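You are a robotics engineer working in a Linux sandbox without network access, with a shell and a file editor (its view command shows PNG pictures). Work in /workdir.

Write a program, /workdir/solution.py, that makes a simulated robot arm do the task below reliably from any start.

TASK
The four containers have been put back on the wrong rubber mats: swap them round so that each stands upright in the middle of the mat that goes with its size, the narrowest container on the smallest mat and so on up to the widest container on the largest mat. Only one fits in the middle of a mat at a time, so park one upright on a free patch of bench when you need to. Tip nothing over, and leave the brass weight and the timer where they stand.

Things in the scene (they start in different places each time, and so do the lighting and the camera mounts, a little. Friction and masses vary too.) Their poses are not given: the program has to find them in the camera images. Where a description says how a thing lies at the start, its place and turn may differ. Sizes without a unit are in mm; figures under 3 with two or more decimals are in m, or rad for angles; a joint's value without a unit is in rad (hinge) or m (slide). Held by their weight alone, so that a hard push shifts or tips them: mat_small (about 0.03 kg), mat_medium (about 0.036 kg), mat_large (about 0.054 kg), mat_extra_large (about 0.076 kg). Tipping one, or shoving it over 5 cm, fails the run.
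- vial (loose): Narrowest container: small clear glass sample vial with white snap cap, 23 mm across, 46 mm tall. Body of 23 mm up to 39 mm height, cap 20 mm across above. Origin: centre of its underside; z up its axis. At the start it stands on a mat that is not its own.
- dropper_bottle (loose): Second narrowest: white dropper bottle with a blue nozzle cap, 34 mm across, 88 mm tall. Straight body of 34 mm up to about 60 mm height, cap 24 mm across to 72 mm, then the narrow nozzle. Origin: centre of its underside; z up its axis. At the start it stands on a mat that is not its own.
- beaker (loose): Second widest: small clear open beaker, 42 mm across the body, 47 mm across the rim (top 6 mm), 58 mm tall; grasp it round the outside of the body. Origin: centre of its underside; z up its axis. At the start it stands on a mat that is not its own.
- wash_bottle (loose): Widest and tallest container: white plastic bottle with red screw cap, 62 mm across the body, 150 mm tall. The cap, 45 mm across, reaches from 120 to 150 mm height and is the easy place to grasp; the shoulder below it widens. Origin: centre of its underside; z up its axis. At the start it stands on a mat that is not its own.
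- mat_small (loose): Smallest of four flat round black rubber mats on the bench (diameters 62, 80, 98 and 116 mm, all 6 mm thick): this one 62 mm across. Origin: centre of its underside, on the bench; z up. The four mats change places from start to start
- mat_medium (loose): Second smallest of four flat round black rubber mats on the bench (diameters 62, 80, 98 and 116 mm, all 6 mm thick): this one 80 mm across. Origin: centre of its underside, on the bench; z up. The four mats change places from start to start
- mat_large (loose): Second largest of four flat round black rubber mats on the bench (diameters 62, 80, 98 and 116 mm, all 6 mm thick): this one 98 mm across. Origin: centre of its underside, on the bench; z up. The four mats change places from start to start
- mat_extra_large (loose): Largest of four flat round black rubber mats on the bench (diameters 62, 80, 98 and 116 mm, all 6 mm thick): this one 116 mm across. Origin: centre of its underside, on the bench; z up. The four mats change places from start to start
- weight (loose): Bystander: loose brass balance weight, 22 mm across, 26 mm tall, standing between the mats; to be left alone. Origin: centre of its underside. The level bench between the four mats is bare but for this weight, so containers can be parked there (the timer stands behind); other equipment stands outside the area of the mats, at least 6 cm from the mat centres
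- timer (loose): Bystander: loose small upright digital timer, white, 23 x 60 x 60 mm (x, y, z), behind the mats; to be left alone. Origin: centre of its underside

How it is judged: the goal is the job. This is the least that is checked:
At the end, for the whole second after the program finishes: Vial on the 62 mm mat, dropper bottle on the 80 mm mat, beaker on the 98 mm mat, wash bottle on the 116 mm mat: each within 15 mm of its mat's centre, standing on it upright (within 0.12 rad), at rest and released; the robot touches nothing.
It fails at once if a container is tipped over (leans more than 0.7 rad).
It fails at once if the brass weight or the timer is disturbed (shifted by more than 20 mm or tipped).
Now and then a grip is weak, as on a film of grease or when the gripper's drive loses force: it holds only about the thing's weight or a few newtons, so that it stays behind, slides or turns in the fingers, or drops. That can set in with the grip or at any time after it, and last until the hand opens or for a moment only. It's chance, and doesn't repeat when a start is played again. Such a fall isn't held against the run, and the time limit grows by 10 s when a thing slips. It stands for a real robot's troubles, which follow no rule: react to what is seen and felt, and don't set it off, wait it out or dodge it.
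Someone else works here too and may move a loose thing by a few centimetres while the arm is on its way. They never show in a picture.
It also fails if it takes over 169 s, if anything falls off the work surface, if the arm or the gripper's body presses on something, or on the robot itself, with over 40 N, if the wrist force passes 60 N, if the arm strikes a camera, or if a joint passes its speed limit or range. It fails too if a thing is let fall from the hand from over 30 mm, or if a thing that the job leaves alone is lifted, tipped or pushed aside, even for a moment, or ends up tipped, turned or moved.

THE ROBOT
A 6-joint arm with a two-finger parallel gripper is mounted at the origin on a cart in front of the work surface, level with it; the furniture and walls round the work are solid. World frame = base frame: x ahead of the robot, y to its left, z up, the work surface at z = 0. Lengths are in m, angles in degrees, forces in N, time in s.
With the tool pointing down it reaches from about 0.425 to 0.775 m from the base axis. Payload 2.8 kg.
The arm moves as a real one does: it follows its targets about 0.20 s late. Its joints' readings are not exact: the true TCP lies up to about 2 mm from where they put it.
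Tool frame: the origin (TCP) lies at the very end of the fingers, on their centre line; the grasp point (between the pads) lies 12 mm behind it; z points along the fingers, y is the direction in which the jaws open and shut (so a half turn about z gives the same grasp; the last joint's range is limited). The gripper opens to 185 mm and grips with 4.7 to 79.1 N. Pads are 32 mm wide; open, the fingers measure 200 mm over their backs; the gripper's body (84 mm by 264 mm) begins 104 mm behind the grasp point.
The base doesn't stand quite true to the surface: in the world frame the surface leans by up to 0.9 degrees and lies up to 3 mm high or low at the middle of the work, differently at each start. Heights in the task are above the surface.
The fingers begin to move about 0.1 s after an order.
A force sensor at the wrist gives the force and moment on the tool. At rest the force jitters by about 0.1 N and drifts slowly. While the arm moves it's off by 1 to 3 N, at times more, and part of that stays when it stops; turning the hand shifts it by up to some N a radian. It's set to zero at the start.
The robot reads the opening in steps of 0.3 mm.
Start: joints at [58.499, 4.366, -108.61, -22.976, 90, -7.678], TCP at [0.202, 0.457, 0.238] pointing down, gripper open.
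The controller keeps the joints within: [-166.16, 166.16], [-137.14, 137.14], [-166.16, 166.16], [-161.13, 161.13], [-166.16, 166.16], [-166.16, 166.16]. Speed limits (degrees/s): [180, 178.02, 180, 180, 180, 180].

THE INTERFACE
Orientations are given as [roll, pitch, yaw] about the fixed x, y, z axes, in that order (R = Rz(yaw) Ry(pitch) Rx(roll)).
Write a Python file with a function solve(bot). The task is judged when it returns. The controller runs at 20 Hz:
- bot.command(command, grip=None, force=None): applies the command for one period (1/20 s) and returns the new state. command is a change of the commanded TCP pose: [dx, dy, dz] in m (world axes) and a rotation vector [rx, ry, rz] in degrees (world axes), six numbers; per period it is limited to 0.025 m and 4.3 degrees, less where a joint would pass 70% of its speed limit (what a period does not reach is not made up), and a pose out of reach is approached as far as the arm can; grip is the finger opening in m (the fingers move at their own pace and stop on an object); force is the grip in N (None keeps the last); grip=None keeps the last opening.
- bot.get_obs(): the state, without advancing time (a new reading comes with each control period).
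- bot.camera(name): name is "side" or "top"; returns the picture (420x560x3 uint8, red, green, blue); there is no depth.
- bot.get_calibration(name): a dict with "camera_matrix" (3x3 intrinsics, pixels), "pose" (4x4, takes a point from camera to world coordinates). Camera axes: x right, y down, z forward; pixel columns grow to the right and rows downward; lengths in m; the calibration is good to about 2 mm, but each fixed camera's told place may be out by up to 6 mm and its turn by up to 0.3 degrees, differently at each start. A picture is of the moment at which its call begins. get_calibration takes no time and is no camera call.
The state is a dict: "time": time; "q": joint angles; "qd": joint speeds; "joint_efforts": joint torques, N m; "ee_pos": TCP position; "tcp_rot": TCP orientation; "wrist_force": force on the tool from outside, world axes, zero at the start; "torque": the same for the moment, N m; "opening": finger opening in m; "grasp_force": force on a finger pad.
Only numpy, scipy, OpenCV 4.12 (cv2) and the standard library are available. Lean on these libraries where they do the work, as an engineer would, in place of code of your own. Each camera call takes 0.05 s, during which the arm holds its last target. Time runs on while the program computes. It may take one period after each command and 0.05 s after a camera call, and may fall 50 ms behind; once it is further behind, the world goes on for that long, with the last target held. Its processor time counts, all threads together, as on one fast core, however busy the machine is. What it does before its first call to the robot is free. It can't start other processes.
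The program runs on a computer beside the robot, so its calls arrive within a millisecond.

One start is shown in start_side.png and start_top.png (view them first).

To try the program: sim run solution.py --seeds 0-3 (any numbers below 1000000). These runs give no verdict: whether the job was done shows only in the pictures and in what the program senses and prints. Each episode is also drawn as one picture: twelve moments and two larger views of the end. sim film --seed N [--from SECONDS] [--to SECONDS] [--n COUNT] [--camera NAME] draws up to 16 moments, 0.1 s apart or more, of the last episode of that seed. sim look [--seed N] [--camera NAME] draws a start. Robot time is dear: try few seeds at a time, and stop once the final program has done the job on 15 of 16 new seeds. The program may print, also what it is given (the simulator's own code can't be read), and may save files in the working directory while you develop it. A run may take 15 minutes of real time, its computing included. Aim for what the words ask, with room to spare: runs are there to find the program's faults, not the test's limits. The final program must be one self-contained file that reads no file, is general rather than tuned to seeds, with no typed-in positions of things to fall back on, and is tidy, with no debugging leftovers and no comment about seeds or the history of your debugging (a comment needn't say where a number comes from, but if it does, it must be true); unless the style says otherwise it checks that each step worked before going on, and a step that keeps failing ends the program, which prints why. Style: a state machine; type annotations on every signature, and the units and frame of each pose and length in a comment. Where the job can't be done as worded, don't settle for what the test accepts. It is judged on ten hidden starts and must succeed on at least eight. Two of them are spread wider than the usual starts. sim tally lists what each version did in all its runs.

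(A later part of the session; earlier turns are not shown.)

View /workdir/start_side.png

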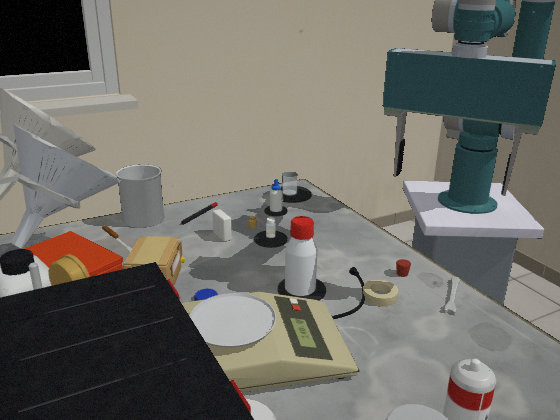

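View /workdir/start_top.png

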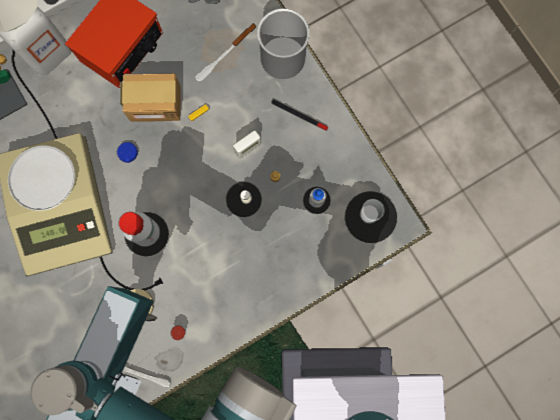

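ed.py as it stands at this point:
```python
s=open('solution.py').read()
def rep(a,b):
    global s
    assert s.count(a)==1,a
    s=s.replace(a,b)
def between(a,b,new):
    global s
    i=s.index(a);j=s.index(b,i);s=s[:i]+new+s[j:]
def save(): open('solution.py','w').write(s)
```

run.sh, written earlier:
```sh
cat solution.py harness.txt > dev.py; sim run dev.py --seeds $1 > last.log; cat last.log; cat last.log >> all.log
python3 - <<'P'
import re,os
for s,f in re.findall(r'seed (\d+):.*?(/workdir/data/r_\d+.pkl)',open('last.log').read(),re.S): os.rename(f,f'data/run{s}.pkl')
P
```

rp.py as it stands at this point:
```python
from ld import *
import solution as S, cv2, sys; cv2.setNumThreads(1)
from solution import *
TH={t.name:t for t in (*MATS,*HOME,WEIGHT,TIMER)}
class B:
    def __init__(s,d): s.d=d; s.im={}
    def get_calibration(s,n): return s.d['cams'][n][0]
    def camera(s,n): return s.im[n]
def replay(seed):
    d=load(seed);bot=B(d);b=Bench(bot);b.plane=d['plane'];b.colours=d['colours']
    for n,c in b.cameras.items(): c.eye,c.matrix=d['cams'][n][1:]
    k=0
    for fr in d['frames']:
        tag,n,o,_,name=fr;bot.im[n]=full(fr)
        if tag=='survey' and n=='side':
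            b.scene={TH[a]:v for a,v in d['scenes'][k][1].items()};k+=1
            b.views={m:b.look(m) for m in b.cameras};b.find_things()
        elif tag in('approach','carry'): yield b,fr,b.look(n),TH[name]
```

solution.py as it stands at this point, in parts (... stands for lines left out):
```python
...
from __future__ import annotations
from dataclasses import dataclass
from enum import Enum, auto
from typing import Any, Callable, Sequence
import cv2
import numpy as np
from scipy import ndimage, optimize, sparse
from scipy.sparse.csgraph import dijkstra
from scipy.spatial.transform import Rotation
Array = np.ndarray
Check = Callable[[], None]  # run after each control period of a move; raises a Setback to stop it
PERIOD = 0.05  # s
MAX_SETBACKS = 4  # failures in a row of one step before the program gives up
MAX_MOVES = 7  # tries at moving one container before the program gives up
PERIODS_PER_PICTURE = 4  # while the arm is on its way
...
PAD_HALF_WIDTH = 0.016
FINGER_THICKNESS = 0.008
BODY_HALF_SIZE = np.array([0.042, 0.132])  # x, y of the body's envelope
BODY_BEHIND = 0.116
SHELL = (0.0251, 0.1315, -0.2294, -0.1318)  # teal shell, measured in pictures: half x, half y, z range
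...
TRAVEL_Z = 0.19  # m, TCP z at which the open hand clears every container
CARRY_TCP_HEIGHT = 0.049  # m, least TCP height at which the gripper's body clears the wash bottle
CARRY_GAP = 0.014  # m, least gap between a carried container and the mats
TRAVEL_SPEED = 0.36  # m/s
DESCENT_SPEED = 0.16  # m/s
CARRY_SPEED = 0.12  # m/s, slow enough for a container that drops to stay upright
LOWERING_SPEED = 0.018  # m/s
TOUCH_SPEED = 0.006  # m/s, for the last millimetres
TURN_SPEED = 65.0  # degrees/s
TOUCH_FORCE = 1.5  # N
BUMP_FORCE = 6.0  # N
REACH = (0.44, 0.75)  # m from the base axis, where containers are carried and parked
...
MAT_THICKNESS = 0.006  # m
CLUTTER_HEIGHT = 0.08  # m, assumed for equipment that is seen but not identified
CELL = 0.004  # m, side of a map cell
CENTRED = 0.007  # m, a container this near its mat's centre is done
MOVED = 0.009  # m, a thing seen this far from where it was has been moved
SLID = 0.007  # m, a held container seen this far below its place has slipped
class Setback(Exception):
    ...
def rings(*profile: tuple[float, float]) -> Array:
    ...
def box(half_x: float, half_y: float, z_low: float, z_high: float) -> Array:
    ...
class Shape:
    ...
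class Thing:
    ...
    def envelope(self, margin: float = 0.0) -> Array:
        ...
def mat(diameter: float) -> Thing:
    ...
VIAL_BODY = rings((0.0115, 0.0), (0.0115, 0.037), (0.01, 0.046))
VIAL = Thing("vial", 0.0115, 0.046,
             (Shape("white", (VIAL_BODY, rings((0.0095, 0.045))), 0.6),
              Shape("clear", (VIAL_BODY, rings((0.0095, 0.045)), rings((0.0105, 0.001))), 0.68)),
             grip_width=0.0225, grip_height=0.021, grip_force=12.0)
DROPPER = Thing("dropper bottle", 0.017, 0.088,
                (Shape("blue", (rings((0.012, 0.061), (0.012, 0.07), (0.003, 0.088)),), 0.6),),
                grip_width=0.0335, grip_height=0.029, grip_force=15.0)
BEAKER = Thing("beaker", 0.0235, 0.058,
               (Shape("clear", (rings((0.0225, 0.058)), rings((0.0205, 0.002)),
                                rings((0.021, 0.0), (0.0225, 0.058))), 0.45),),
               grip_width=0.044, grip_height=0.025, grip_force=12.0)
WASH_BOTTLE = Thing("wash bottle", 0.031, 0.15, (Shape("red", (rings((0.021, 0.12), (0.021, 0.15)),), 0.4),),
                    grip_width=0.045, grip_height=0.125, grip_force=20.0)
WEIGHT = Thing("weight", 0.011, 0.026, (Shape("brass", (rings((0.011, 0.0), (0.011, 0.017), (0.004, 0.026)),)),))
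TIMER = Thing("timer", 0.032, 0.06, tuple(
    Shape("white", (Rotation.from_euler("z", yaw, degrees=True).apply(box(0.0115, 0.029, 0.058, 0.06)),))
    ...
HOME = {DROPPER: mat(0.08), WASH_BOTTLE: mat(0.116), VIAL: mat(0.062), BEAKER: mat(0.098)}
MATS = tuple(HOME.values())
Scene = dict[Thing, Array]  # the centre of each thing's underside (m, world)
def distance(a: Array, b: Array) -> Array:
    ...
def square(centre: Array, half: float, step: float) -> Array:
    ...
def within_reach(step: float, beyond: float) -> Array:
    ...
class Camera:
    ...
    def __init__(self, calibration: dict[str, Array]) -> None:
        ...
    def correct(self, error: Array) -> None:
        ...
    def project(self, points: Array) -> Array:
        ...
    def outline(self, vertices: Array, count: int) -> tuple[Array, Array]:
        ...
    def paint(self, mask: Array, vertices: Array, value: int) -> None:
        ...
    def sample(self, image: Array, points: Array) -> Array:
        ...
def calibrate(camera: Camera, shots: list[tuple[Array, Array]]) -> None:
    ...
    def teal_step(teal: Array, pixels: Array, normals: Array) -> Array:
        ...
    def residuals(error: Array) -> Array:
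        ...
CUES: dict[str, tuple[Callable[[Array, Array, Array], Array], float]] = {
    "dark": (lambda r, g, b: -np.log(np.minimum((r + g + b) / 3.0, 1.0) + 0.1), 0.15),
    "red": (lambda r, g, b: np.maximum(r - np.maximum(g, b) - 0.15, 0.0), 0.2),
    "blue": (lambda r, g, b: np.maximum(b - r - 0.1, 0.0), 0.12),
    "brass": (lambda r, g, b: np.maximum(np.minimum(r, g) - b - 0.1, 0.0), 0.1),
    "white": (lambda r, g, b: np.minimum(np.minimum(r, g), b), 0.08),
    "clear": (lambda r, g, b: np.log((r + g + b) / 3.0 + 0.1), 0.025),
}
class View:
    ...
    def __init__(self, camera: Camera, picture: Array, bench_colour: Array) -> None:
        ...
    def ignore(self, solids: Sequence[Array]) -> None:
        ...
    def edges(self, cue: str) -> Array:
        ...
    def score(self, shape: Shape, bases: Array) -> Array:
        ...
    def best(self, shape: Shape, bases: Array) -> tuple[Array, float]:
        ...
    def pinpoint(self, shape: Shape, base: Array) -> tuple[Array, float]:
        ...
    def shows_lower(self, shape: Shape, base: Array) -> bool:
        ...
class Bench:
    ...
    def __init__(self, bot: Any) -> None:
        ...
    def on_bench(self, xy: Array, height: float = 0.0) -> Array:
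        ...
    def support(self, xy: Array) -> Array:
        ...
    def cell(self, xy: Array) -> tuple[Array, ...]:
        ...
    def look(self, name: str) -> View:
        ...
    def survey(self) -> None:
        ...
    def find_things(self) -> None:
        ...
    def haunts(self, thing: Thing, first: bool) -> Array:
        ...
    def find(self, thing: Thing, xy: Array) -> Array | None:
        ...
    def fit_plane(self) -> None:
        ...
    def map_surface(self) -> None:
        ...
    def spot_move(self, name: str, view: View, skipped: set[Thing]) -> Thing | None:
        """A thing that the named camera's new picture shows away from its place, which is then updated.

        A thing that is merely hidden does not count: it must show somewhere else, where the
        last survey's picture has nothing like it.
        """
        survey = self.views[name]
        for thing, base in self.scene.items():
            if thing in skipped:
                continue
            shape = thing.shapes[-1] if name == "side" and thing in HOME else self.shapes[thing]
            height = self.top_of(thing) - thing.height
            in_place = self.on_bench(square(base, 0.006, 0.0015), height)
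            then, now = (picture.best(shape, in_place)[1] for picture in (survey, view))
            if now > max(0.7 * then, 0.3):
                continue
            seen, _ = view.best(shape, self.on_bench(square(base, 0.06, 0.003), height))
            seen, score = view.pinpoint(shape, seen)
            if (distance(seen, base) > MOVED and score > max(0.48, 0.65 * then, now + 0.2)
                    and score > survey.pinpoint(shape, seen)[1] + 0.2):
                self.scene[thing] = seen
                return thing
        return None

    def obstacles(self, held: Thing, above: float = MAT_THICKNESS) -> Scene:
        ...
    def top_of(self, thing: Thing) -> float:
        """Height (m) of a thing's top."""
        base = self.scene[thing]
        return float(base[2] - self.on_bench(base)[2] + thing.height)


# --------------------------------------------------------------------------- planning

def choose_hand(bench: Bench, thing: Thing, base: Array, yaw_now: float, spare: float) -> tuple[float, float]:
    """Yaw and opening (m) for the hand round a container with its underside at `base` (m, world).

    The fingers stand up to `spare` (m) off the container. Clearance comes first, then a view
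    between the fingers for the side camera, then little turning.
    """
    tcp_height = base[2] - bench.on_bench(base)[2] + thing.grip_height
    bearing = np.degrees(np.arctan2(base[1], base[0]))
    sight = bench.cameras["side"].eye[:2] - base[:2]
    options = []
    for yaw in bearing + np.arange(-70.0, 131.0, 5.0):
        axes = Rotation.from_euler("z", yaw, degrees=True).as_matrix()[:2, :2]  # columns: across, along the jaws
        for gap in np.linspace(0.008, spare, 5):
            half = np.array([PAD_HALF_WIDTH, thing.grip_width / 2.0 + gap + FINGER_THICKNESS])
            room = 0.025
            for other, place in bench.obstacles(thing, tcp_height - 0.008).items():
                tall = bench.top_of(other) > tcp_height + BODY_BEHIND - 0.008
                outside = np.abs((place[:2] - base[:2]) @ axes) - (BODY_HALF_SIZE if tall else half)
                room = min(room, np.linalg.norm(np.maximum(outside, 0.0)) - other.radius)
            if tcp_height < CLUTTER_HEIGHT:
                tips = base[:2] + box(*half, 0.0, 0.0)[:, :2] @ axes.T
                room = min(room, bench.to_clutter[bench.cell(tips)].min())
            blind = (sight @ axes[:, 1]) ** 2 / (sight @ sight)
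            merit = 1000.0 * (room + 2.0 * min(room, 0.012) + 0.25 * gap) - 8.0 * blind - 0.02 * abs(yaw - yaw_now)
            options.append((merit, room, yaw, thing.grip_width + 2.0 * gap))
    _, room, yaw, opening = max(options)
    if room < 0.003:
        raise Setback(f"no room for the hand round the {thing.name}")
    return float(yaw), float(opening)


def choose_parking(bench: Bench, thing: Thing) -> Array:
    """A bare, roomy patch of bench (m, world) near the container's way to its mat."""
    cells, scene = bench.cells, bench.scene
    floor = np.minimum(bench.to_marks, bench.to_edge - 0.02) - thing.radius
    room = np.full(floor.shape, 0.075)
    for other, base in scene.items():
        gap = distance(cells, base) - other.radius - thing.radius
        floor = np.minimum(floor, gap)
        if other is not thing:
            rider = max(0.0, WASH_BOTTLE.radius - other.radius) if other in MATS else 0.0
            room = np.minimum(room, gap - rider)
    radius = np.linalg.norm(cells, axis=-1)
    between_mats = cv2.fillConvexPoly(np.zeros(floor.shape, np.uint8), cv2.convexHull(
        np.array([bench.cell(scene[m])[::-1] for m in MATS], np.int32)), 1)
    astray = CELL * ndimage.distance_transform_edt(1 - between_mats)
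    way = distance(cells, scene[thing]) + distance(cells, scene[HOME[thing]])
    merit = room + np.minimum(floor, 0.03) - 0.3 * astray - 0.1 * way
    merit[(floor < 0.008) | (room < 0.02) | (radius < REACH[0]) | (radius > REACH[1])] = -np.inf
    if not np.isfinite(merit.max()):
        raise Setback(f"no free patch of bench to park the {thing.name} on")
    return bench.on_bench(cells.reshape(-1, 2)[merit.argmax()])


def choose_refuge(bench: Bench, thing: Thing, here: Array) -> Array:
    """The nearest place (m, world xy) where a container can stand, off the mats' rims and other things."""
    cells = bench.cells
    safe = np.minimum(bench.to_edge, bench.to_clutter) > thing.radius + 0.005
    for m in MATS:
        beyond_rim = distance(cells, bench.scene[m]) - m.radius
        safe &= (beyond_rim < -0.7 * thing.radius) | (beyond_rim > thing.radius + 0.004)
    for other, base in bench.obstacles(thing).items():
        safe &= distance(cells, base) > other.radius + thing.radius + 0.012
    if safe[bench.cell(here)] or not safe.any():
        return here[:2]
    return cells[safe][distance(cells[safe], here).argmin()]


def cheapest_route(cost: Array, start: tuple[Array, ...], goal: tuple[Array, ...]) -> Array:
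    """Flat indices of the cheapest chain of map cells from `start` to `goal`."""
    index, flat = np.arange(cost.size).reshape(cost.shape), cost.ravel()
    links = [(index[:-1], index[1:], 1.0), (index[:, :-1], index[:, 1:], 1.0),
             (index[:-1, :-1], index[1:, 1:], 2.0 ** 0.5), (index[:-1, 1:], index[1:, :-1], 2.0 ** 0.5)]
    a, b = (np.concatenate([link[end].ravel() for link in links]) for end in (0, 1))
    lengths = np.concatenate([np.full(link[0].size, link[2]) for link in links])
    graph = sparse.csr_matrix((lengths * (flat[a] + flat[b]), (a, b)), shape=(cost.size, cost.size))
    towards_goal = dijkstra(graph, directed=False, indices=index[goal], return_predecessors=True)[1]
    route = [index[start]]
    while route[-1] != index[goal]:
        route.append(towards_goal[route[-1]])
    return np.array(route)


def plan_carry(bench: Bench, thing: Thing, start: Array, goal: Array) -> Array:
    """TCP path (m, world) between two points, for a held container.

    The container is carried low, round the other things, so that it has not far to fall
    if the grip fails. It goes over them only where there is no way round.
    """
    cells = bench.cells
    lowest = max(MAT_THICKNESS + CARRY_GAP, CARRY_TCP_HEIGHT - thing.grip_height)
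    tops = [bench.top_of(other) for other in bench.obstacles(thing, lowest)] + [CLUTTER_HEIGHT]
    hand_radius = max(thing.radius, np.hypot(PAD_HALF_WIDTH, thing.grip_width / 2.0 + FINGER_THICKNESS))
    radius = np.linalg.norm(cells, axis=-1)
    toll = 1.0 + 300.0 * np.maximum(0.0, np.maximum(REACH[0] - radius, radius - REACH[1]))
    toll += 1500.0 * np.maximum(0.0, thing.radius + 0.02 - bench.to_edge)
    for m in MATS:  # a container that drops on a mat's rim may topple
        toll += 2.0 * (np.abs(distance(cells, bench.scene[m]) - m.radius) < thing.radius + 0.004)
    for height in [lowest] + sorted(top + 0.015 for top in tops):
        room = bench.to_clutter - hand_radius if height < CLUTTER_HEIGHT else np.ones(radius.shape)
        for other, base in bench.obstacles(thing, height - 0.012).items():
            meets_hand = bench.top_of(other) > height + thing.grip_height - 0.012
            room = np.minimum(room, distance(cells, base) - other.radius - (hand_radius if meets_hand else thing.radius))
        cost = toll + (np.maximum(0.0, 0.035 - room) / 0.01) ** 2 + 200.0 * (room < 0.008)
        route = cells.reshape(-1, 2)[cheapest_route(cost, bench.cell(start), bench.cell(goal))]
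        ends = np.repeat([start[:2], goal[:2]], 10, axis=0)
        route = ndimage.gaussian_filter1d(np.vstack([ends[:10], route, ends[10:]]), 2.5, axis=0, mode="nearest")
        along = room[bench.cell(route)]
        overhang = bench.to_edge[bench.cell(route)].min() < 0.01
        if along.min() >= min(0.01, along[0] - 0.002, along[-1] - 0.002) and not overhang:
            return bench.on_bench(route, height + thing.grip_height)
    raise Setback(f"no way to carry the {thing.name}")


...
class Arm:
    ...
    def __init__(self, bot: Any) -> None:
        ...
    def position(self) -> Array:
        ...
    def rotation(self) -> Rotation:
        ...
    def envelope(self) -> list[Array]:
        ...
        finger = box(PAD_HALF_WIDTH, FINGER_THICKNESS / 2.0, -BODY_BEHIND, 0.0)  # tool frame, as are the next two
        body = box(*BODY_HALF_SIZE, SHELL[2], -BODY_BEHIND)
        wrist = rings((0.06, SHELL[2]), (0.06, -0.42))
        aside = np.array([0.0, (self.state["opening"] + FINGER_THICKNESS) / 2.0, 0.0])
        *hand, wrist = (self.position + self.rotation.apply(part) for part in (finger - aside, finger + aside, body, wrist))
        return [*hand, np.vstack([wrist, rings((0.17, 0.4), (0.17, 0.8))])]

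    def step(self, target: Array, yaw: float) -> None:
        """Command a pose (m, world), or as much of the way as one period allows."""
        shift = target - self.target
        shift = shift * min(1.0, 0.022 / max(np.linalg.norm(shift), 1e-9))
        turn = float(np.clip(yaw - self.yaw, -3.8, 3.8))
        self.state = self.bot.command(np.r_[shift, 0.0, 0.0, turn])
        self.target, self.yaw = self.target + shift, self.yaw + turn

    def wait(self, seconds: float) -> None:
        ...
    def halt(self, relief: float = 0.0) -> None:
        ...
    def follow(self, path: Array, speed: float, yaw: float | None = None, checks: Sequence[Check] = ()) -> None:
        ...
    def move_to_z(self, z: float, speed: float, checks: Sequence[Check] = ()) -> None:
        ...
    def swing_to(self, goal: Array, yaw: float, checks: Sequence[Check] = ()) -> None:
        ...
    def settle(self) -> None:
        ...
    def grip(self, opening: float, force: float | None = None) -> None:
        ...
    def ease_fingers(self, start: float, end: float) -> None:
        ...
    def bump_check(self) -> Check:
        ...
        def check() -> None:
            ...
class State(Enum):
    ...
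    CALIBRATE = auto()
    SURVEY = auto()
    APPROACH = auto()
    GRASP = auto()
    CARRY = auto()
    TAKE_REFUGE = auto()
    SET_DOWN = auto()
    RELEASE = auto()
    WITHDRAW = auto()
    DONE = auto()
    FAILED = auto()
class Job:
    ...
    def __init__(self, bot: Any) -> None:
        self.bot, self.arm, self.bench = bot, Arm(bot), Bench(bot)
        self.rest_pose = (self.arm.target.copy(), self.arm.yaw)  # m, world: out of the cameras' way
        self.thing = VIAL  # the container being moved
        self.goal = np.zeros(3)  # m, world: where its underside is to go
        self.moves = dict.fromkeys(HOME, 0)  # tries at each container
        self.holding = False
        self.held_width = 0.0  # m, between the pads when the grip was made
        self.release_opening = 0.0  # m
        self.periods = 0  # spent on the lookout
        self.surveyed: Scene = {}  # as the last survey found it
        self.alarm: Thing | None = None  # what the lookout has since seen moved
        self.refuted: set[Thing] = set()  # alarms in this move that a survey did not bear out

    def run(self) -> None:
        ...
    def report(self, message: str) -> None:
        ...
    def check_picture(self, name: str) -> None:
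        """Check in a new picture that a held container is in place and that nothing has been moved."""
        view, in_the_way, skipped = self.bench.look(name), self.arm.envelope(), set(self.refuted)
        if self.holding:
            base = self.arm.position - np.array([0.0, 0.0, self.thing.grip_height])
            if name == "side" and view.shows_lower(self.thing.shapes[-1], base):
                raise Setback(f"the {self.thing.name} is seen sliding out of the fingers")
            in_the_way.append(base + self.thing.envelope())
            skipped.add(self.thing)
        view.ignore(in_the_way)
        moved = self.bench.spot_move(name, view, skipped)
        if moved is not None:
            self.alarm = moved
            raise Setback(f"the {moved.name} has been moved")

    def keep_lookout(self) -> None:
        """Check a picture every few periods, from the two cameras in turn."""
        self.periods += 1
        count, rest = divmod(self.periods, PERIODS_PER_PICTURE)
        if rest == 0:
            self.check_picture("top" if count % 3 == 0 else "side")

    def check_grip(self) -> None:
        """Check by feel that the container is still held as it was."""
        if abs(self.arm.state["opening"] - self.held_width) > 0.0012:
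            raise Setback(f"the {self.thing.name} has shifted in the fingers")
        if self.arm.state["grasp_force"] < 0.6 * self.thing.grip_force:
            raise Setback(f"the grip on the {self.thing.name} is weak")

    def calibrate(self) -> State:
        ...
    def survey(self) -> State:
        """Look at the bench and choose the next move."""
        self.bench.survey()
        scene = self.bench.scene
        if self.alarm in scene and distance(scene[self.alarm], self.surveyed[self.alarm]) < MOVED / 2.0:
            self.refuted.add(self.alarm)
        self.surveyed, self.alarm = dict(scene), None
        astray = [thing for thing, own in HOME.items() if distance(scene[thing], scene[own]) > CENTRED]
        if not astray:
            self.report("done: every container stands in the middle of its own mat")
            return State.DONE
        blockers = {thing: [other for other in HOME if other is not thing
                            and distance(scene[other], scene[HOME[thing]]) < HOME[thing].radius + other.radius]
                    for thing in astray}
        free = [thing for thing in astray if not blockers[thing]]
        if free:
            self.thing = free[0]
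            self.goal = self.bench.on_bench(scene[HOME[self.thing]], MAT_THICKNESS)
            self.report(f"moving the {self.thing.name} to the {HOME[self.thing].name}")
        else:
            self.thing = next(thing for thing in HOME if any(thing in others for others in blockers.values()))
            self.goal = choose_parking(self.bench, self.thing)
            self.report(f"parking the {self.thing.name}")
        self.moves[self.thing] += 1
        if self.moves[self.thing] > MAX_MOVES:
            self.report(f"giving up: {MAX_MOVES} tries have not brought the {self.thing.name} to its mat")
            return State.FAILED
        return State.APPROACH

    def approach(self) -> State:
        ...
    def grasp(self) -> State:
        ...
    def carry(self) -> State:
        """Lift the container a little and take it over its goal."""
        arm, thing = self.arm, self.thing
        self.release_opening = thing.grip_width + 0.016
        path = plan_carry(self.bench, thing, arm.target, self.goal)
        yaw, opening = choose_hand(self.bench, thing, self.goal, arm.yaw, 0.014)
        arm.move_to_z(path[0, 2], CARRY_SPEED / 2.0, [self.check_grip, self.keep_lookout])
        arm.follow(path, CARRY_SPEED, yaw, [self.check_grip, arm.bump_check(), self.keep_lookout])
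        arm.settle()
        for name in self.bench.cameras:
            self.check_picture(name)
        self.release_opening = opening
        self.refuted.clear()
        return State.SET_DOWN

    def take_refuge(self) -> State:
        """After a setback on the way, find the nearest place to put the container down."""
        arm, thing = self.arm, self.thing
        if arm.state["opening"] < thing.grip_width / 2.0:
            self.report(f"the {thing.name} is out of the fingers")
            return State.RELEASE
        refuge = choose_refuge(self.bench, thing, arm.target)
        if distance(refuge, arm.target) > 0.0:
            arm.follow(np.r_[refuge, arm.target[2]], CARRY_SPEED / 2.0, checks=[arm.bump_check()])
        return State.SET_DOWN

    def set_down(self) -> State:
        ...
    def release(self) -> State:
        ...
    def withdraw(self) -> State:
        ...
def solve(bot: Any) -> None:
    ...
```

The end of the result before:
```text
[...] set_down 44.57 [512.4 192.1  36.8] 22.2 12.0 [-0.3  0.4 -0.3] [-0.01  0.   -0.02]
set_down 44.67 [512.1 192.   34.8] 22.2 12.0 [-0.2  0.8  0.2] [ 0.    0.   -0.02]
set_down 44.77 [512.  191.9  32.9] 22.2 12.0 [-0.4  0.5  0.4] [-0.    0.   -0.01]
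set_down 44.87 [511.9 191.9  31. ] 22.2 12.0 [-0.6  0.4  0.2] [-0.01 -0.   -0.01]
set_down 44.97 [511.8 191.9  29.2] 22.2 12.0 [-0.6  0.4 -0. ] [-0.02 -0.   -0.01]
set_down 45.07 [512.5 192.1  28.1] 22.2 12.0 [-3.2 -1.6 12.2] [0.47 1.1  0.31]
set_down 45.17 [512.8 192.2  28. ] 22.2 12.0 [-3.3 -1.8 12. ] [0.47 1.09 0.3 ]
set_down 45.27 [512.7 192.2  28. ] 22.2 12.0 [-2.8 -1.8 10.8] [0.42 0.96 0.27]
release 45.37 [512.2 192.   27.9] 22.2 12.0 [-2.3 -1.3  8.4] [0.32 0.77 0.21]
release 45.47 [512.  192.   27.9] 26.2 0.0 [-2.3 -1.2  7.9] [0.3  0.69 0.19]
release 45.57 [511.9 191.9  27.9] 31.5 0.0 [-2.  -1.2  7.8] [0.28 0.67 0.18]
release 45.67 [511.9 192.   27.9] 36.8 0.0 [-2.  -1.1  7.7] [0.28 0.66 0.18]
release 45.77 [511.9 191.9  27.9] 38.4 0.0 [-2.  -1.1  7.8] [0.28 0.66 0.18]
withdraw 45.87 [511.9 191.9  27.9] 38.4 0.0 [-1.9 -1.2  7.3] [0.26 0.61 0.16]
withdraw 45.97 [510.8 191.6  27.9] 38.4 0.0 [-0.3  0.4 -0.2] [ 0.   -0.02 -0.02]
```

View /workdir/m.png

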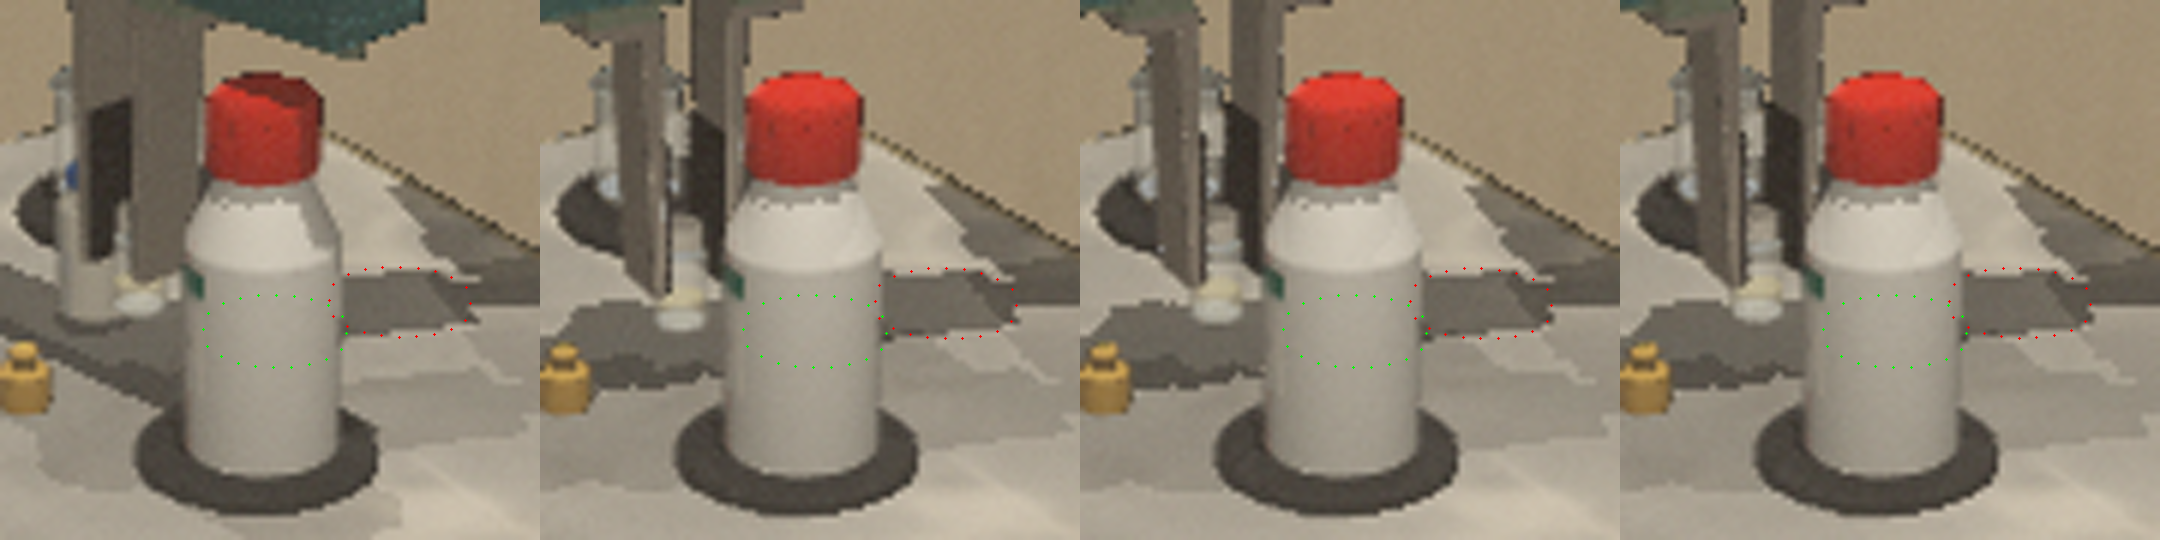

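```bash
cd /workdir; python3 - <<'E'
from ed import *
between("def choose_hand","def choose_parking",'''def hand_room(bench: Bench, thing: Thing, xy: Array, yaw: float, opening: float) -> Array:
    """Clearance (m) of the hand from everything else when it is round a container that stands at
    each of the world points `xy` (m), with the given yaw and finger opening (m)."""
    axes = Rotation.from_euler("z", yaw, degrees=True).as_matrix()[:2, :2]  # columns: across, along the jaws
    fingers = np.array([PAD_HALF_WIDTH, opening / 2.0 + FINGER_THICKNESS])
    room = np.ones(xy.shape[:-1])
    for other, base in bench.obstacles(thing).items():
        for half_size, behind in ((fingers, 0.0), (BODY_HALF_SIZE, BODY_BEHIND)):
            if bench.top_of(other) > thing.grip_height + behind - 0.004:
                outside = np.maximum(np.abs((base[:2] - xy) @ axes) - half_size, 0.0)
                radius = other.grip_width / 2.0 if behind else other.radius  # the body can only meet a cap
                room = np.minimum(room, np.linalg.norm(outside, axis=-1) - radius)
    if thing.grip_height < CLUTTER_HEIGHT:
        for corner in box(*fingers, 0.0, 0.0)[::2, :2] @ axes.T:
            room = np.minimum(room, bench.to_clutter[bench.cell(xy + corner)])
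    return room


def wrist_yaws(xy: Array, step: float) -> Array:
    """Yaws that keep the last joint well within its range with the tool over a world point (m)."""
    return np.degrees(np.arctan2(xy[1], xy[0])) + np.arange(-70.0, 131.0, step)


def choose_hand(bench: Bench, thing: Thing, base: Array, yaw_now: float, spare: float) -> tuple[float, float]:
    """Yaw and opening (m) for the hand round a container with its underside at `base` (m, world).

    The fingers stand up to `spare` (m) off the container. Clearance comes first, then a view
    between the fingers for the side camera, then little turning.
    """
    sight = bench.cameras["side"].eye - base
    across_sight = np.arctan2(sight[1], sight[0])  # rad: at this yaw the jaws open across the line of sight
    options = []
    for yaw in wrist_yaws(base, 5.0):
        for gap in np.linspace(0.008, spare, 4):
            opening = thing.grip_width + 2.0 * gap
            room = min(0.025, float(hand_room(bench, thing, base[:2], yaw, opening)))
            merit = (1000.0 * (room + 2.0 * min(room, 0.012) + 0.25 * gap)
                     - 8.0 * np.sin(np.radians(yaw) - across_sight) ** 2 - 0.02 * abs(yaw - yaw_now))
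            options.append((merit, room, yaw, opening))
    _, room, yaw, opening = max(options)
    if room < 0.003:
        raise Setback(f"no room for the hand round the {thing.name}")
    return float(yaw), float(opening)


''')
between("def choose_refuge","def cheapest_route",'''def choose_refuge(bench: Bench, thing: Thing, here: Array, yaw_now: float, opening: float) -> tuple[Array, float]:
    """The nearest place (m, world xy) and yaw at which a held container can be put down: off the
    mats' rims, and with room for the hand at the given finger opening (m)."""
    xy = np.vstack([here[:2], square(here, 0.08, CELL)])
    safe = np.minimum(bench.to_edge, bench.to_clutter)[bench.cell(xy)] > thing.radius + 0.005
    for m in MATS:
        beyond_rim = distance(xy, bench.scene[m]) - m.radius
        safe &= (beyond_rim < -0.7 * thing.radius) | (beyond_rim > thing.radius + 0.004)
    way = np.linspace(here[:2], xy, 10)[1:]
    for other, base in bench.obstacles(thing).items():
        least = min(other.radius + swept_radius(thing) + 0.005, distance(here, base) - 0.001)
        safe &= distance(way, base).min(axis=0) > least
    yaws = np.r_[yaw_now, wrist_yaws(here, 15.0)]
    effort = np.array([distance(xy, here) + 0.001 * abs(yaw - yaw_now) + 1.0 * ~safe
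                       + 100.0 * np.maximum(0.0, 0.008 - hand_room(bench, thing, xy, yaw, opening)) for yaw in yaws])
    turn, place = np.unravel_index(effort.argmin(), effort.shape)
    return xy[place], float(yaws[turn])


''')
rep("def hand_room",'''def swept_radius(thing: Thing) -> float:
    """Radius (m) that holds a gripped container and the fingers at any yaw."""
    return max(thing.radius, float(np.hypot(PAD_HALF_WIDTH, thing.grip_width / 2.0 + FINGER_THICKNESS)))


def hand_room''')
rep("    hand_radius = max(thing.radius, np.hypot(PAD_HALF_WIDTH, thing.grip_width / 2.0 + FINGER_THICKNESS))\n","    hand_radius = swept_radius(thing)\n")
between("        refuge = choose_refuge","        return State.SET_DOWN",'''        refuge, yaw = choose_refuge(self.bench, thing, arm.target, arm.yaw, self.release_opening)
        if distance(refuge, arm.target) > 0.0 or yaw != arm.yaw:
            arm.follow(np.r_[refuge, arm.target[2]], CARRY_SPEED / 2.0, yaw, [arm.bump_check()])
            arm.settle()
''')
rep("            if (distance(seen, base) > MOVED and score > max(0.48, 0.65 * then, now + 0.2)\n","            needed = max(0.48 if then > 0.35 else 0.6, 0.65 * then, now + 0.2)\n            if (MOVED < distance(seen, base) < 0.06 and score > needed\n")
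rep("< 0.6 * self.thing.grip_force","< 0.9 * self.thing.grip_force")
rep('''            self.check_picture("top" if count % 3 == 0 else "side")
''','''            self.check_picture("top" if count % 3 == 0 else "side")
''')
rep('''            raise Setback(f"the {moved.name} has been moved")
''','''            raise Setback(f"the {moved.name} has been moved")
        self.arm.refresh()
        if self.holding:
            self.check_grip()
''')
rep('''    def step(self, target''','''    def refresh(self) -> None:
        """Take the newest readings, after time has passed without a command."""
        self.state = self.bot.get_obs()

    def step(self, target''')
rep("self.refuted: set[Thing] = set()  # alarms in this move that a survey did not bear out","self.refuted: dict[Thing, set[Thing]] = {thing: set() for thing in HOME}  # false alarms, per container moved\n        self.unfinished = False  # the last move was broken off")
rep("set(self.refuted)","set(self.refuted[self.thing])")
rep("self.refuted.add(self.alarm)","self.refuted[self.thing].add(self.alarm)")
rep("        self.refuted.clear()\n","        self.unfinished = False\n")
between("        free = [thing for","        self.moves[self.thing] += 1",'''        if not (self.unfinished and self.thing in astray):
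            free = [thing for thing in astray if not blockers[thing]]
            in_the_way = [thing for thing in HOME if any(thing in others for others in blockers.values())]
            self.thing = (free or in_the_way)[0]
        if self.thing in astray and not blockers[self.thing]:
            self.goal = self.bench.on_bench(scene[HOME[self.thing]], MAT_THICKNESS)
            self.report(f"moving the {self.thing.name} to the {HOME[self.thing].name}")
        else:
            self.goal = choose_parking(self.bench, self.thing)
            self.report(f"parking the {self.thing.name}")
        self.unfinished = True
''')
save()
E
OMP_NUM_THREADS=1 python3 t6.py 4 7 8 9 10 11 12
cat > t10.py <<'E'
from rp import *
import time
for b,fr,v,th in replay(8):
    if fr[0]=='carry' and 41<fr[2]['time']<44:
        t=time.process_time();p=fr[2]['ee_pos'];y=fr[2]['tcp_rot'][2];r,yy=choose_refuge(b,th,p,y,.038);t1=time.process_time()
        print(p.round(3),round(y),hand_room(b,th,p[:2],y,.038).round(3),'->',((r-p[:2])*1000).round(),round(yy),hand_room(b,th,r,yy,.038).round(3),choose_hand(b,th,b.scene[th],66,.045),round(t1-t,2),round(time.process_time()-t1,2))
E
python3 t10.py
# fault-injection harness: beaker parked on bare bench, things "moved", containers dropped on the way
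cat > inject.txt <<'E'

_h=dict(HOME); HOME.clear(); HOME.update({k:_h[k] for k in (BEAKER,VIAL,WASH_BOTTLE,DROPPER)})
_survey=Job.survey; _cg=Job.check_grip
def _shift(j,thing,d):
    b=j.bench; old=b.scene[thing].copy(); b.scene[thing]=old+np.array(d); j.surveyed[thing]=b.scene[thing]
    for n,v in b.views.items():
        px=np.rint(v.camera.project(b.scene[thing])-v.camera.project(old)).astype(int)
        b.views[n]=w=View(v.camera,np.roll(v.colours,px[::-1],(0,1)),np.ones(3))
    j.report(f'INJECT: {thing.name} is not where believed')
def _s(j):
    r=_survey(j); j.n=getattr(j,'n',0)+1; j.k=0
    if j.n==1: _shift(j,j.thing,[0.02,0.02,0])
    return r
def _c(j):
    j.k+=1
    if j.n in (2,5) and j.k==48: j.report('INJECT: drop'); j.arm.grip(j.held_width+0.01); j.arm.step(j.arm.target,j.arm.yaw)
    _cg(j)
Job.survey=_s; Job.check_grip=_c
E
sed 's/solution.py harness.txt/solution.py inject.txt harness.txt/' run.sh > runi.sh; time bash runi.sh 13-14
```

```text
('approach', 'side', 'beaker') 36 1.0
('approach', 'side', 'dropper bottle') 93 0.83
('approach', 'side', 'vial') 61 0.52
('approach', 'side', 'wash bottle') 52 0.92
('approach', 'top', 'beaker') 21 0.0
('approach', 'top', 'dropper bottle') 48 0.0
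('approach', 'top', 'vial') 33 0.0
('approach', 'top', 'wash bottle') 38 0.0
('carry', 'side', '116 mm mat') 11 0.64
('carry', 'side', '62 mm mat') 8 0.62
('carry', 'side', '80 mm mat') 8 0.75
('carry', 'side', '98 mm mat') 9 0.89
('carry', 'top', '116 mm mat') 7 0.0
('carry', 'top', '62 mm mat') 8 0.0
('carry', 'top', '80 mm mat') 8 0.0
('carry', 'top', '98 mm mat') 8 0.0
('slide', 'beaker') 88 0.73
('slide', 'dropper bottle') 138 0.9
('slide', 'vial') 91 0.29
('slide', 'wash bottle') 134 0.93
ms 1443 28.35
seed 13: ran (110.11 s, 1.01 s of it while the program computed)
  peaks (forces smoothed over 0.04 s; joint_speed as a share of its limit): {'wrist_N': 13.82, 'joint_speed': 0.37}
  printed:
       6.3 s  parking the beaker
       6.3 s  INJECT: beaker is not where believed
       6.9 s  APPROACH: the beaker has been moved
       7.8 s  parking the beaker
          changed beaker [-20. -20.  -0.] goal err [ 120.5 -203.5    4.4]
      16.3 s  INJECT: drop
      16.7 s  CARRY: the beaker has shifted in the fingers
          touch -4.4
      19.3 s  SET_DOWN: the beaker was not felt to touch down
      23.1 s  parking the beaker
          changed beaker [-70.  74.  -5.] goal err [  50.7 -130.    -0.8]
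          touch 0.8
      38.2 s  moving the vial to the 62 mm mat
          changed beaker [-50. 132.   1.] goal err [0.8 1.8 0. ]
          touch 0.4
      54.4 s  moving the dropper bottle to the 80 mm mat
          changed vial [ -19. -188.   -0.] goal err [ 1.  -0.5 -0. ]
      62.2 s  INJECT: drop
      62.6 s  CARRY: the dropper bottle has shifted in the fingers
          touch -4.2
      65.1 s  SET_DOWN: the dropper bottle was not felt to touch down
      68.7 s  moving the dropper bottle to the 80 mm mat
          changed dropper bottle [  -3. -110.   -6.] goal err [41.  57.2 -6.2]
          touch 0.7
      82.5 s  moving the wash bottle to the 116 mm mat
          changed dropper bottle [-40. -56.   6.] goal err [ 1.2  0.7 -0. ]
          touch 5.6
      94.6 s  moving the beaker to the 98 mm mat
          changed wash bottle [147.  -3.  -1.] goal err [ 1.7  0.4 -0. ]
          touch 0.8
     108.7 s  done: every container stands in the middle of its own mat
          changed beaker [ 23. 139.   6.] goal err [-2.2 -3.6  0. ]
    final mm [4.2, 1.1, 1.2, 1.4] plane [-0.0083  0.0029  0.0026]
    /workdir/data/r_1799218237586260276.pkl
seed 14: ran (127.12 s, 0.97 s of it while the program computed)
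  peaks (forces smoothed over 0.04 s; joint_speed as a share of its limit): {'wrist_N': 18.54, 'joint_speed': 0.38}
  printed:
       6.3 s  parking the beaker
       6.3 s  INJECT: beaker is not where believed
       6.8 s  APPROACH: the beaker has been moved
       7.6 s  parking the beaker
          changed beaker [-20. -20.  -0.] goal err [ 87.  227.    5.1]
      15.3 s  INJECT: drop
      15.8 s  CARRY: the beaker has shifted in the fingers
          touch -4.4
      19.2 s  SET_DOWN: the beaker was not felt to touch down
      22.6 s  parking the beaker
          changed beaker [-62. -71.  -6.] goal err [ 25.5 155.5  -0.7]
      27.9 s  GRASP: the grip on the beaker is weak
      32.7 s  parking the beaker
          touch 0.8
      47.8 s  moving the wash bottle to the 116 mm mat
          changed beaker [ -23. -164.    1.] goal err [ 1.8 -6.1  0. ]
      54.6 s  INJECT: drop
      55.0 s  CARRY: the wash bottle has shifted in the fingers
          touch -4.3
      57.5 s  SET_DOWN: the wash bottle was not felt to touch down
      60.4 s  moving the wash bottle to the 116 mm mat
          changed wash bottle [92. 62. -6.] goal err [-95.5 -62.9  -5.9]
          touch 1.0
      72.8 s  moving the dropper bottle to the 80 mm mat
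          changed wash bottle [96. 63.  6.] goal err [-0.1 -0.2 -0. ]
      75.6 s  APPROACH: the timer has been moved
      77.9 s  moving the dropper bottle to the 80 mm mat
          touch -0.2
      94.2 s  moving the vial to the 62 mm mat
          changed dropper bottle [-237.   59.   -1.] goal err [-0.  -0.5 -0. ]
          touch 0.9
     110.6 s  moving the beaker to the 98 mm mat
          changed vial [151. 168.  -0.] goal err [ 0.5 -0.3 -0. ]
          touch 0.8
     125.7 s  done: every container stands in the middle of its own mat
          changed beaker [ -19. -143.    7.] goal err [0.8 1.6 0. ]
    final mm [1.8, 0.6, 0.7, 0.5] plane [ 0.0023 -0.0046 -0.0016]
    /workdir/data/r_1799218242746925085.pkl
seed 13 drawn, picture: /workdir/pics/film_43_13.png
seed 14 drawn, picture: /workdir/pics/film_43_14.png
2 run
Traceback (most recent call last):
  File "/workdir/t10.py", line 6, in <module>
    print(p.round(3),round(y),hand_room(b,th,p[:2],y,.038).round(3),'->',((r-p[:2])*1000).round(),round(yy),hand_room(b,th,r,yy,.038).round(3),choose_hand(b,th,b.scene[th],66,.045),round(t1-t,2),round(time.process_time()-t1,2))
                                                                                                                                               ~~~~~~~~~~~^^^^^^^^^^^^^^^^^^^^^^^^^^
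  File "/workdir/solution.py", line 529, in choose_hand
    raise Setback(f"no room for the hand round the {thing.name}")
solution.Setback: no room for the hand round the vial

real	4m36.887s
user	0m0.075s
sys	0m0.011s
```

```bash
cd /workdir; sed -i 's/b.find_things()$/b.find_things();b.map_surface()/' rp.py; python3 t10.py; cat > t11.py <<'E'
from rp import *
ims=[]
for sd in (13,14):
    last=None
    for b,fr,v,th in replay(sd):
        if b.views['top'] is not last:
            last=w=b.views['top'];c=b.scene[BEAKER];q=BEAKER.shapes[0];xy=square(c,.05,.001);s=w.score(q,b.on_bench(xy,c[2]-b.on_bench(c)[2]))
            print(sd,round(fr[2]['time']),c.round(4),s.max().round(2),s[distance(xy,c)>.004].max().round(2),s[distance(xy,c)>.012].max().round(2))
            if not ims or distance(c,pc)>.002:
                u=w.camera.project(c+[0,0,.03]).astype(int)-25;im=cv2.resize(np.clip(w.colours*140,0,255).astype(np.uint8)[u[1]:u[1]+50,u[0]:u[0]+50,::-1],None,fx=8,fy=8,interpolation=cv2.INTER_CUBIC)
                for so in q.solids[:2]:
                    for p in w.camera.project(w.camera.outline(so+c,20)[0]): cv2.circle(im,tuple(((p-u+.5)*8-.5).astype(int)),1,(0,0,255),-1)
                ims.append(im)
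            pc=c
ims+=[ims[0]*0]*(-len(ims)%4);cv2.imwrite('m.png',np.vstack([np.hstack(ims[i:i+4]) for i in range(0,len(ims),4)]))
L=load(13)['log'];print([(t,round(o['time'],1),round(o['grasp_force'],1),o['opening']) for t,o in L if 83<o['time']<94 and t in('carry','set_down') and o['grasp_force']<19.8]);show(L,90.2,92.3,2)
for sd in range(7,13):
    acc={}
    for b,fr,v,th in replay(sd):
        tgt=th if fr[0]=='approach' else HOME[th]
        if fr[1]=='side' and distance(fr[2]['ee_pos'],b.scene[tgt])<.003:
            a=Arm.__new__(Arm);a.state=fr[2];v.ignore(a.envelope());c=b.scene[tgt];h=c[2]-b.on_bench(c)[2];P=b.on_bench(square(c,.006,.0015),h)
            acc.setdefault((tgt.name,round(b.views['side'].best(tgt.shapes[-1],P)[1],2)),[]).append(round(v.best(tgt.shapes[-1],P)[1],2))
    print(sd,{k:v for k,v in acc.items() if min(v)<.5})
E
python3 t11.py
```

View /workdir/m.png

```text
[0.598 0.157 0.027] -15 0.029 -> [0. 0.] -15 0.029 (-15.32015864177959, 0.11249999999999999) 0.01 0.03
[0.597 0.157 0.037] -15 0.028 -> [0. 0.] -15 0.028 (-15.32015864177959, 0.11249999999999999) 0.02 0.04
[0.599 0.157 0.047] -15 0.03 -> [0. 0.] -15 0.03 (-15.32015864177959, 0.11249999999999999) 0.02 0.05
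[0.599 0.157 0.048] -15 0.03 -> [0. 0.] -15 0.03 (-15.32015864177959, 0.11249999999999999) 0.02 0.04
[0.599 0.157 0.049] -15 0.03 -> [0. 0.] -15 0.03 (-15.32015864177959, 0.11249999999999999) 0.02 0.04
[0.593 0.166 0.05 ] -7 0.023 -> [ 8. -8.] -7 0.034 (-15.32015864177959, 0.11249999999999999) 0.01 0.04
[0.574 0.176 0.05 ] 5 0.009 -> [0. 0.] 5 0.009 (-15.32015864177959, 0.11249999999999999) 0.02 0.04
[0.553 0.181 0.05 ] 18 -0.007 -> [20. -4.] 18 0.009 (-15.32015864177959, 0.11249999999999999) 0.02 0.04
[0.533 0.188 0.05 ] 31 -0.022 -> [-4. -8.] -6 0.009 (-15.32015864177959, 0.11249999999999999) 0.02 0.04
[0.511 0.191 0.05 ] 44 -0.022 -> [ -8. -12.] 71 0.009 (-15.32015864177959, 0.11249999999999999) 0.02 0.04
13 7 [ 0.5345 -0.0095  0.0041] 0.81 0.7 0.49
13 8 [ 0.5345 -0.0095  0.0041] 0.81 0.7 0.49
13 23 [ 0.4647  0.0635 -0.0011] 0.61 0.58 0.32
13 38 [ 0.4148  0.1958 -0.0003] 0.62 0.59 0.41
13 55 [ 0.4148  0.1958 -0.0003] 0.61 0.59 0.41
13 69 [ 0.4148  0.1958 -0.0003] 0.61 0.6 0.41
13 83 [ 0.4148  0.1958 -0.0003] 0.62 0.59 0.41
13 95 [ 0.4148  0.1958 -0.0003] 0.62 0.6 0.41
14 7 [0.557 0.353 0.004] 0.88 0.71 0.43
14 8 [0.557 0.353 0.004] 0.88 0.71 0.44
14 23 [ 0.4925  0.285  -0.0018] 0.6 0.59 0.28
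14 33 [ 0.4952  0.284  -0.0018] 0.58 0.54 0.32
14 48 [ 0.4718  0.1199 -0.0011] 0.59 0.58 0.38
14 60 [ 0.4718  0.1199 -0.0011] 0.59 0.58 0.38
14 73 [ 0.4718  0.1199 -0.0011] 0.59 0.58 0.37
14 78 [ 0.4718  0.1199 -0.0011] 0.59 0.58 0.38
14 94 [ 0.4718  0.1199 -0.0011] 0.59 0.58 0.38
14 111 [ 0.4718  0.1199 -0.0011] 0.59 0.58 0.37
[]
set_down 90.24 [584.6 339.1 144.5] 45.2 20.0 [ 0.1 -0.9 -2.3] [0.   0.   0.01]
set_down 90.34 [584.5 339.  143.8] 45.2 20.0 [-0.1 -0.8 -2.1] [-0.01 -0.    0.01]
set_down 90.44 [584.6 339.  142.7] 45.2 20.0 [ 0.2 -1.  -2.4] [-0.02  0.05  0.01]
set_down 90.54 [586.  339.6 142.4] 45.2 20.0 [ 0.2 -0.8 -1.7] [ 0.01 -0.02  0.01]
set_down 90.64 [585.9 339.5 140.4] 45.2 20.0 [ 0.2 -0.6 -2. ] [0.   0.01 0.  ]
set_down 90.74 [585.2 339.2 137.7] 45.2 20.0 [ 0.1 -0.9 -2.2] [-0.    0.02 -0.01]
set_down 90.84 [585.  339.1 135.5] 45.2 20.0 [-0.1 -1.  -2.4] [-0.01  0.01 -0.  ]
set_down 90.94 [585.6 339.5 135.3] 45.2 20.1 [-4.6 -2.2 10. ] [-0.36  2.02  0.08]
set_down 91.04 [585.6 339.5 135.3] 45.2 20.1 [-4.7 -2.5 10.1] [-0.38  2.12  0.09]
set_down 91.14 [585.5 339.4 135.3] 45.2 20.1 [-3.7 -2.5 11.6] [-0.38  1.76  0.07]
release 91.24 [585.4 339.4 135.3] 45.2 20.0 [-2.7 -1.8  7.7] [-0.27  1.27  0.06]
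release 91.34 [584.9 339.1 134.8] 49.3 0.0 [ 0.1 -1.1 -0.4] [-0.04  0.01  0.01]
release 91.44 [585.  339.1 135.2] 54.6 0.0 [ 0.1 -1.1  0.1] [-0.01  0.01  0.02]
release 91.54 [585.4 339.3 135.8] 60.2 0.0 [ 0.2 -0.7  0.1] [-0. -0.  0.]
release 91.64 [585.6 339.4 136.1] 65.8 0.0 [ 0.1 -0.8  0.2] [-0.01  0.    0.01]
release 91.74 [585.6 339.4 136.2] 71.4 0.0 [ 0.2 -0.9  0. ] [-0.01 -0.    0.01]
release 91.84 [585.7 339.4 136.3] 72.7 0.0 [-0.  -0.8  0.1] [-0.01  0.01  0.01]
withdraw 91.94 [585.7 339.4 136.3] 73.0 0.0 [ 0.  -0.8  0.1] [-0.  0. -0.]
withdraw 92.04 [585.3 339.3 136.2] 73.0 0.0 [ 0.1 -0.8 -0.2] [ 0.   -0.01 -0.01]
withdraw 92.14 [584.4 338.8 139.4] 73.0 0.0 [ 0.4 -1.1 -1.6] [0.   0.01 0.01]
withdraw 92.24 [584.7 339.  152. ] 73.0 0.0 [ 0.3 -1.  -0.9] [-0.    0.    0.01]
7 {('wash bottle', 0.61): [0.4, 0.41, 0.39, 0.39], ('116 mm mat', 0.65): [0.45, 0.45], ('vial', 0.65): [0.47, 0.55, 0.56, 0.6, 0.61, 0.61], ('dropper bottle', 0.64): [0.51, 0.52, 0.49, 0.47, 0.46, 0.47, 0.47]}
8 {('dropper bottle', 0.0): [0.0, 0.0, 0.0, 0.0, 0.0], ('vial', 0.64): [0.4, 0.39, 0.48, 0.53, 0.62, 0.64], ('vial', 0.62): [0.61, 0.63, 0.64, 0.47, 0.26, 0.29], ('vial', 0.48): [0.49, 0.55, 0.57, 0.43, 0.41, 0.4], ('vial', 0.46): [0.55, 0.58, 0.55, 0.42, 0.39, 0.39], ('62 mm mat', 0.04): [-0.02, -0.02]}
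9 {('vial', 0.7): [0.52, 0.48, 0.52, 0.54, 0.54, 0.56], ('62 mm mat', 0.49): [0.44]}
10 {('vial', 0.38): [0.31, 0.2, 0.23, 0.23, 0.21, 0.2], ('116 mm mat', 0.67): [0.44, 0.44]}
11 {('vial', 0.47): [0.47, 0.47, 0.47, 0.47, 0.46, 0.47], ('vial', 0.48): [0.48, 0.49, 0.48, 0.49, 0.48, 0.48], ('dropper bottle', 0.0): [0.0, 0.0, 0.0, 0.0, 0.0, 0.0, 0.0], ('80 mm mat', 0.61): [0.47]}
12 {}
```

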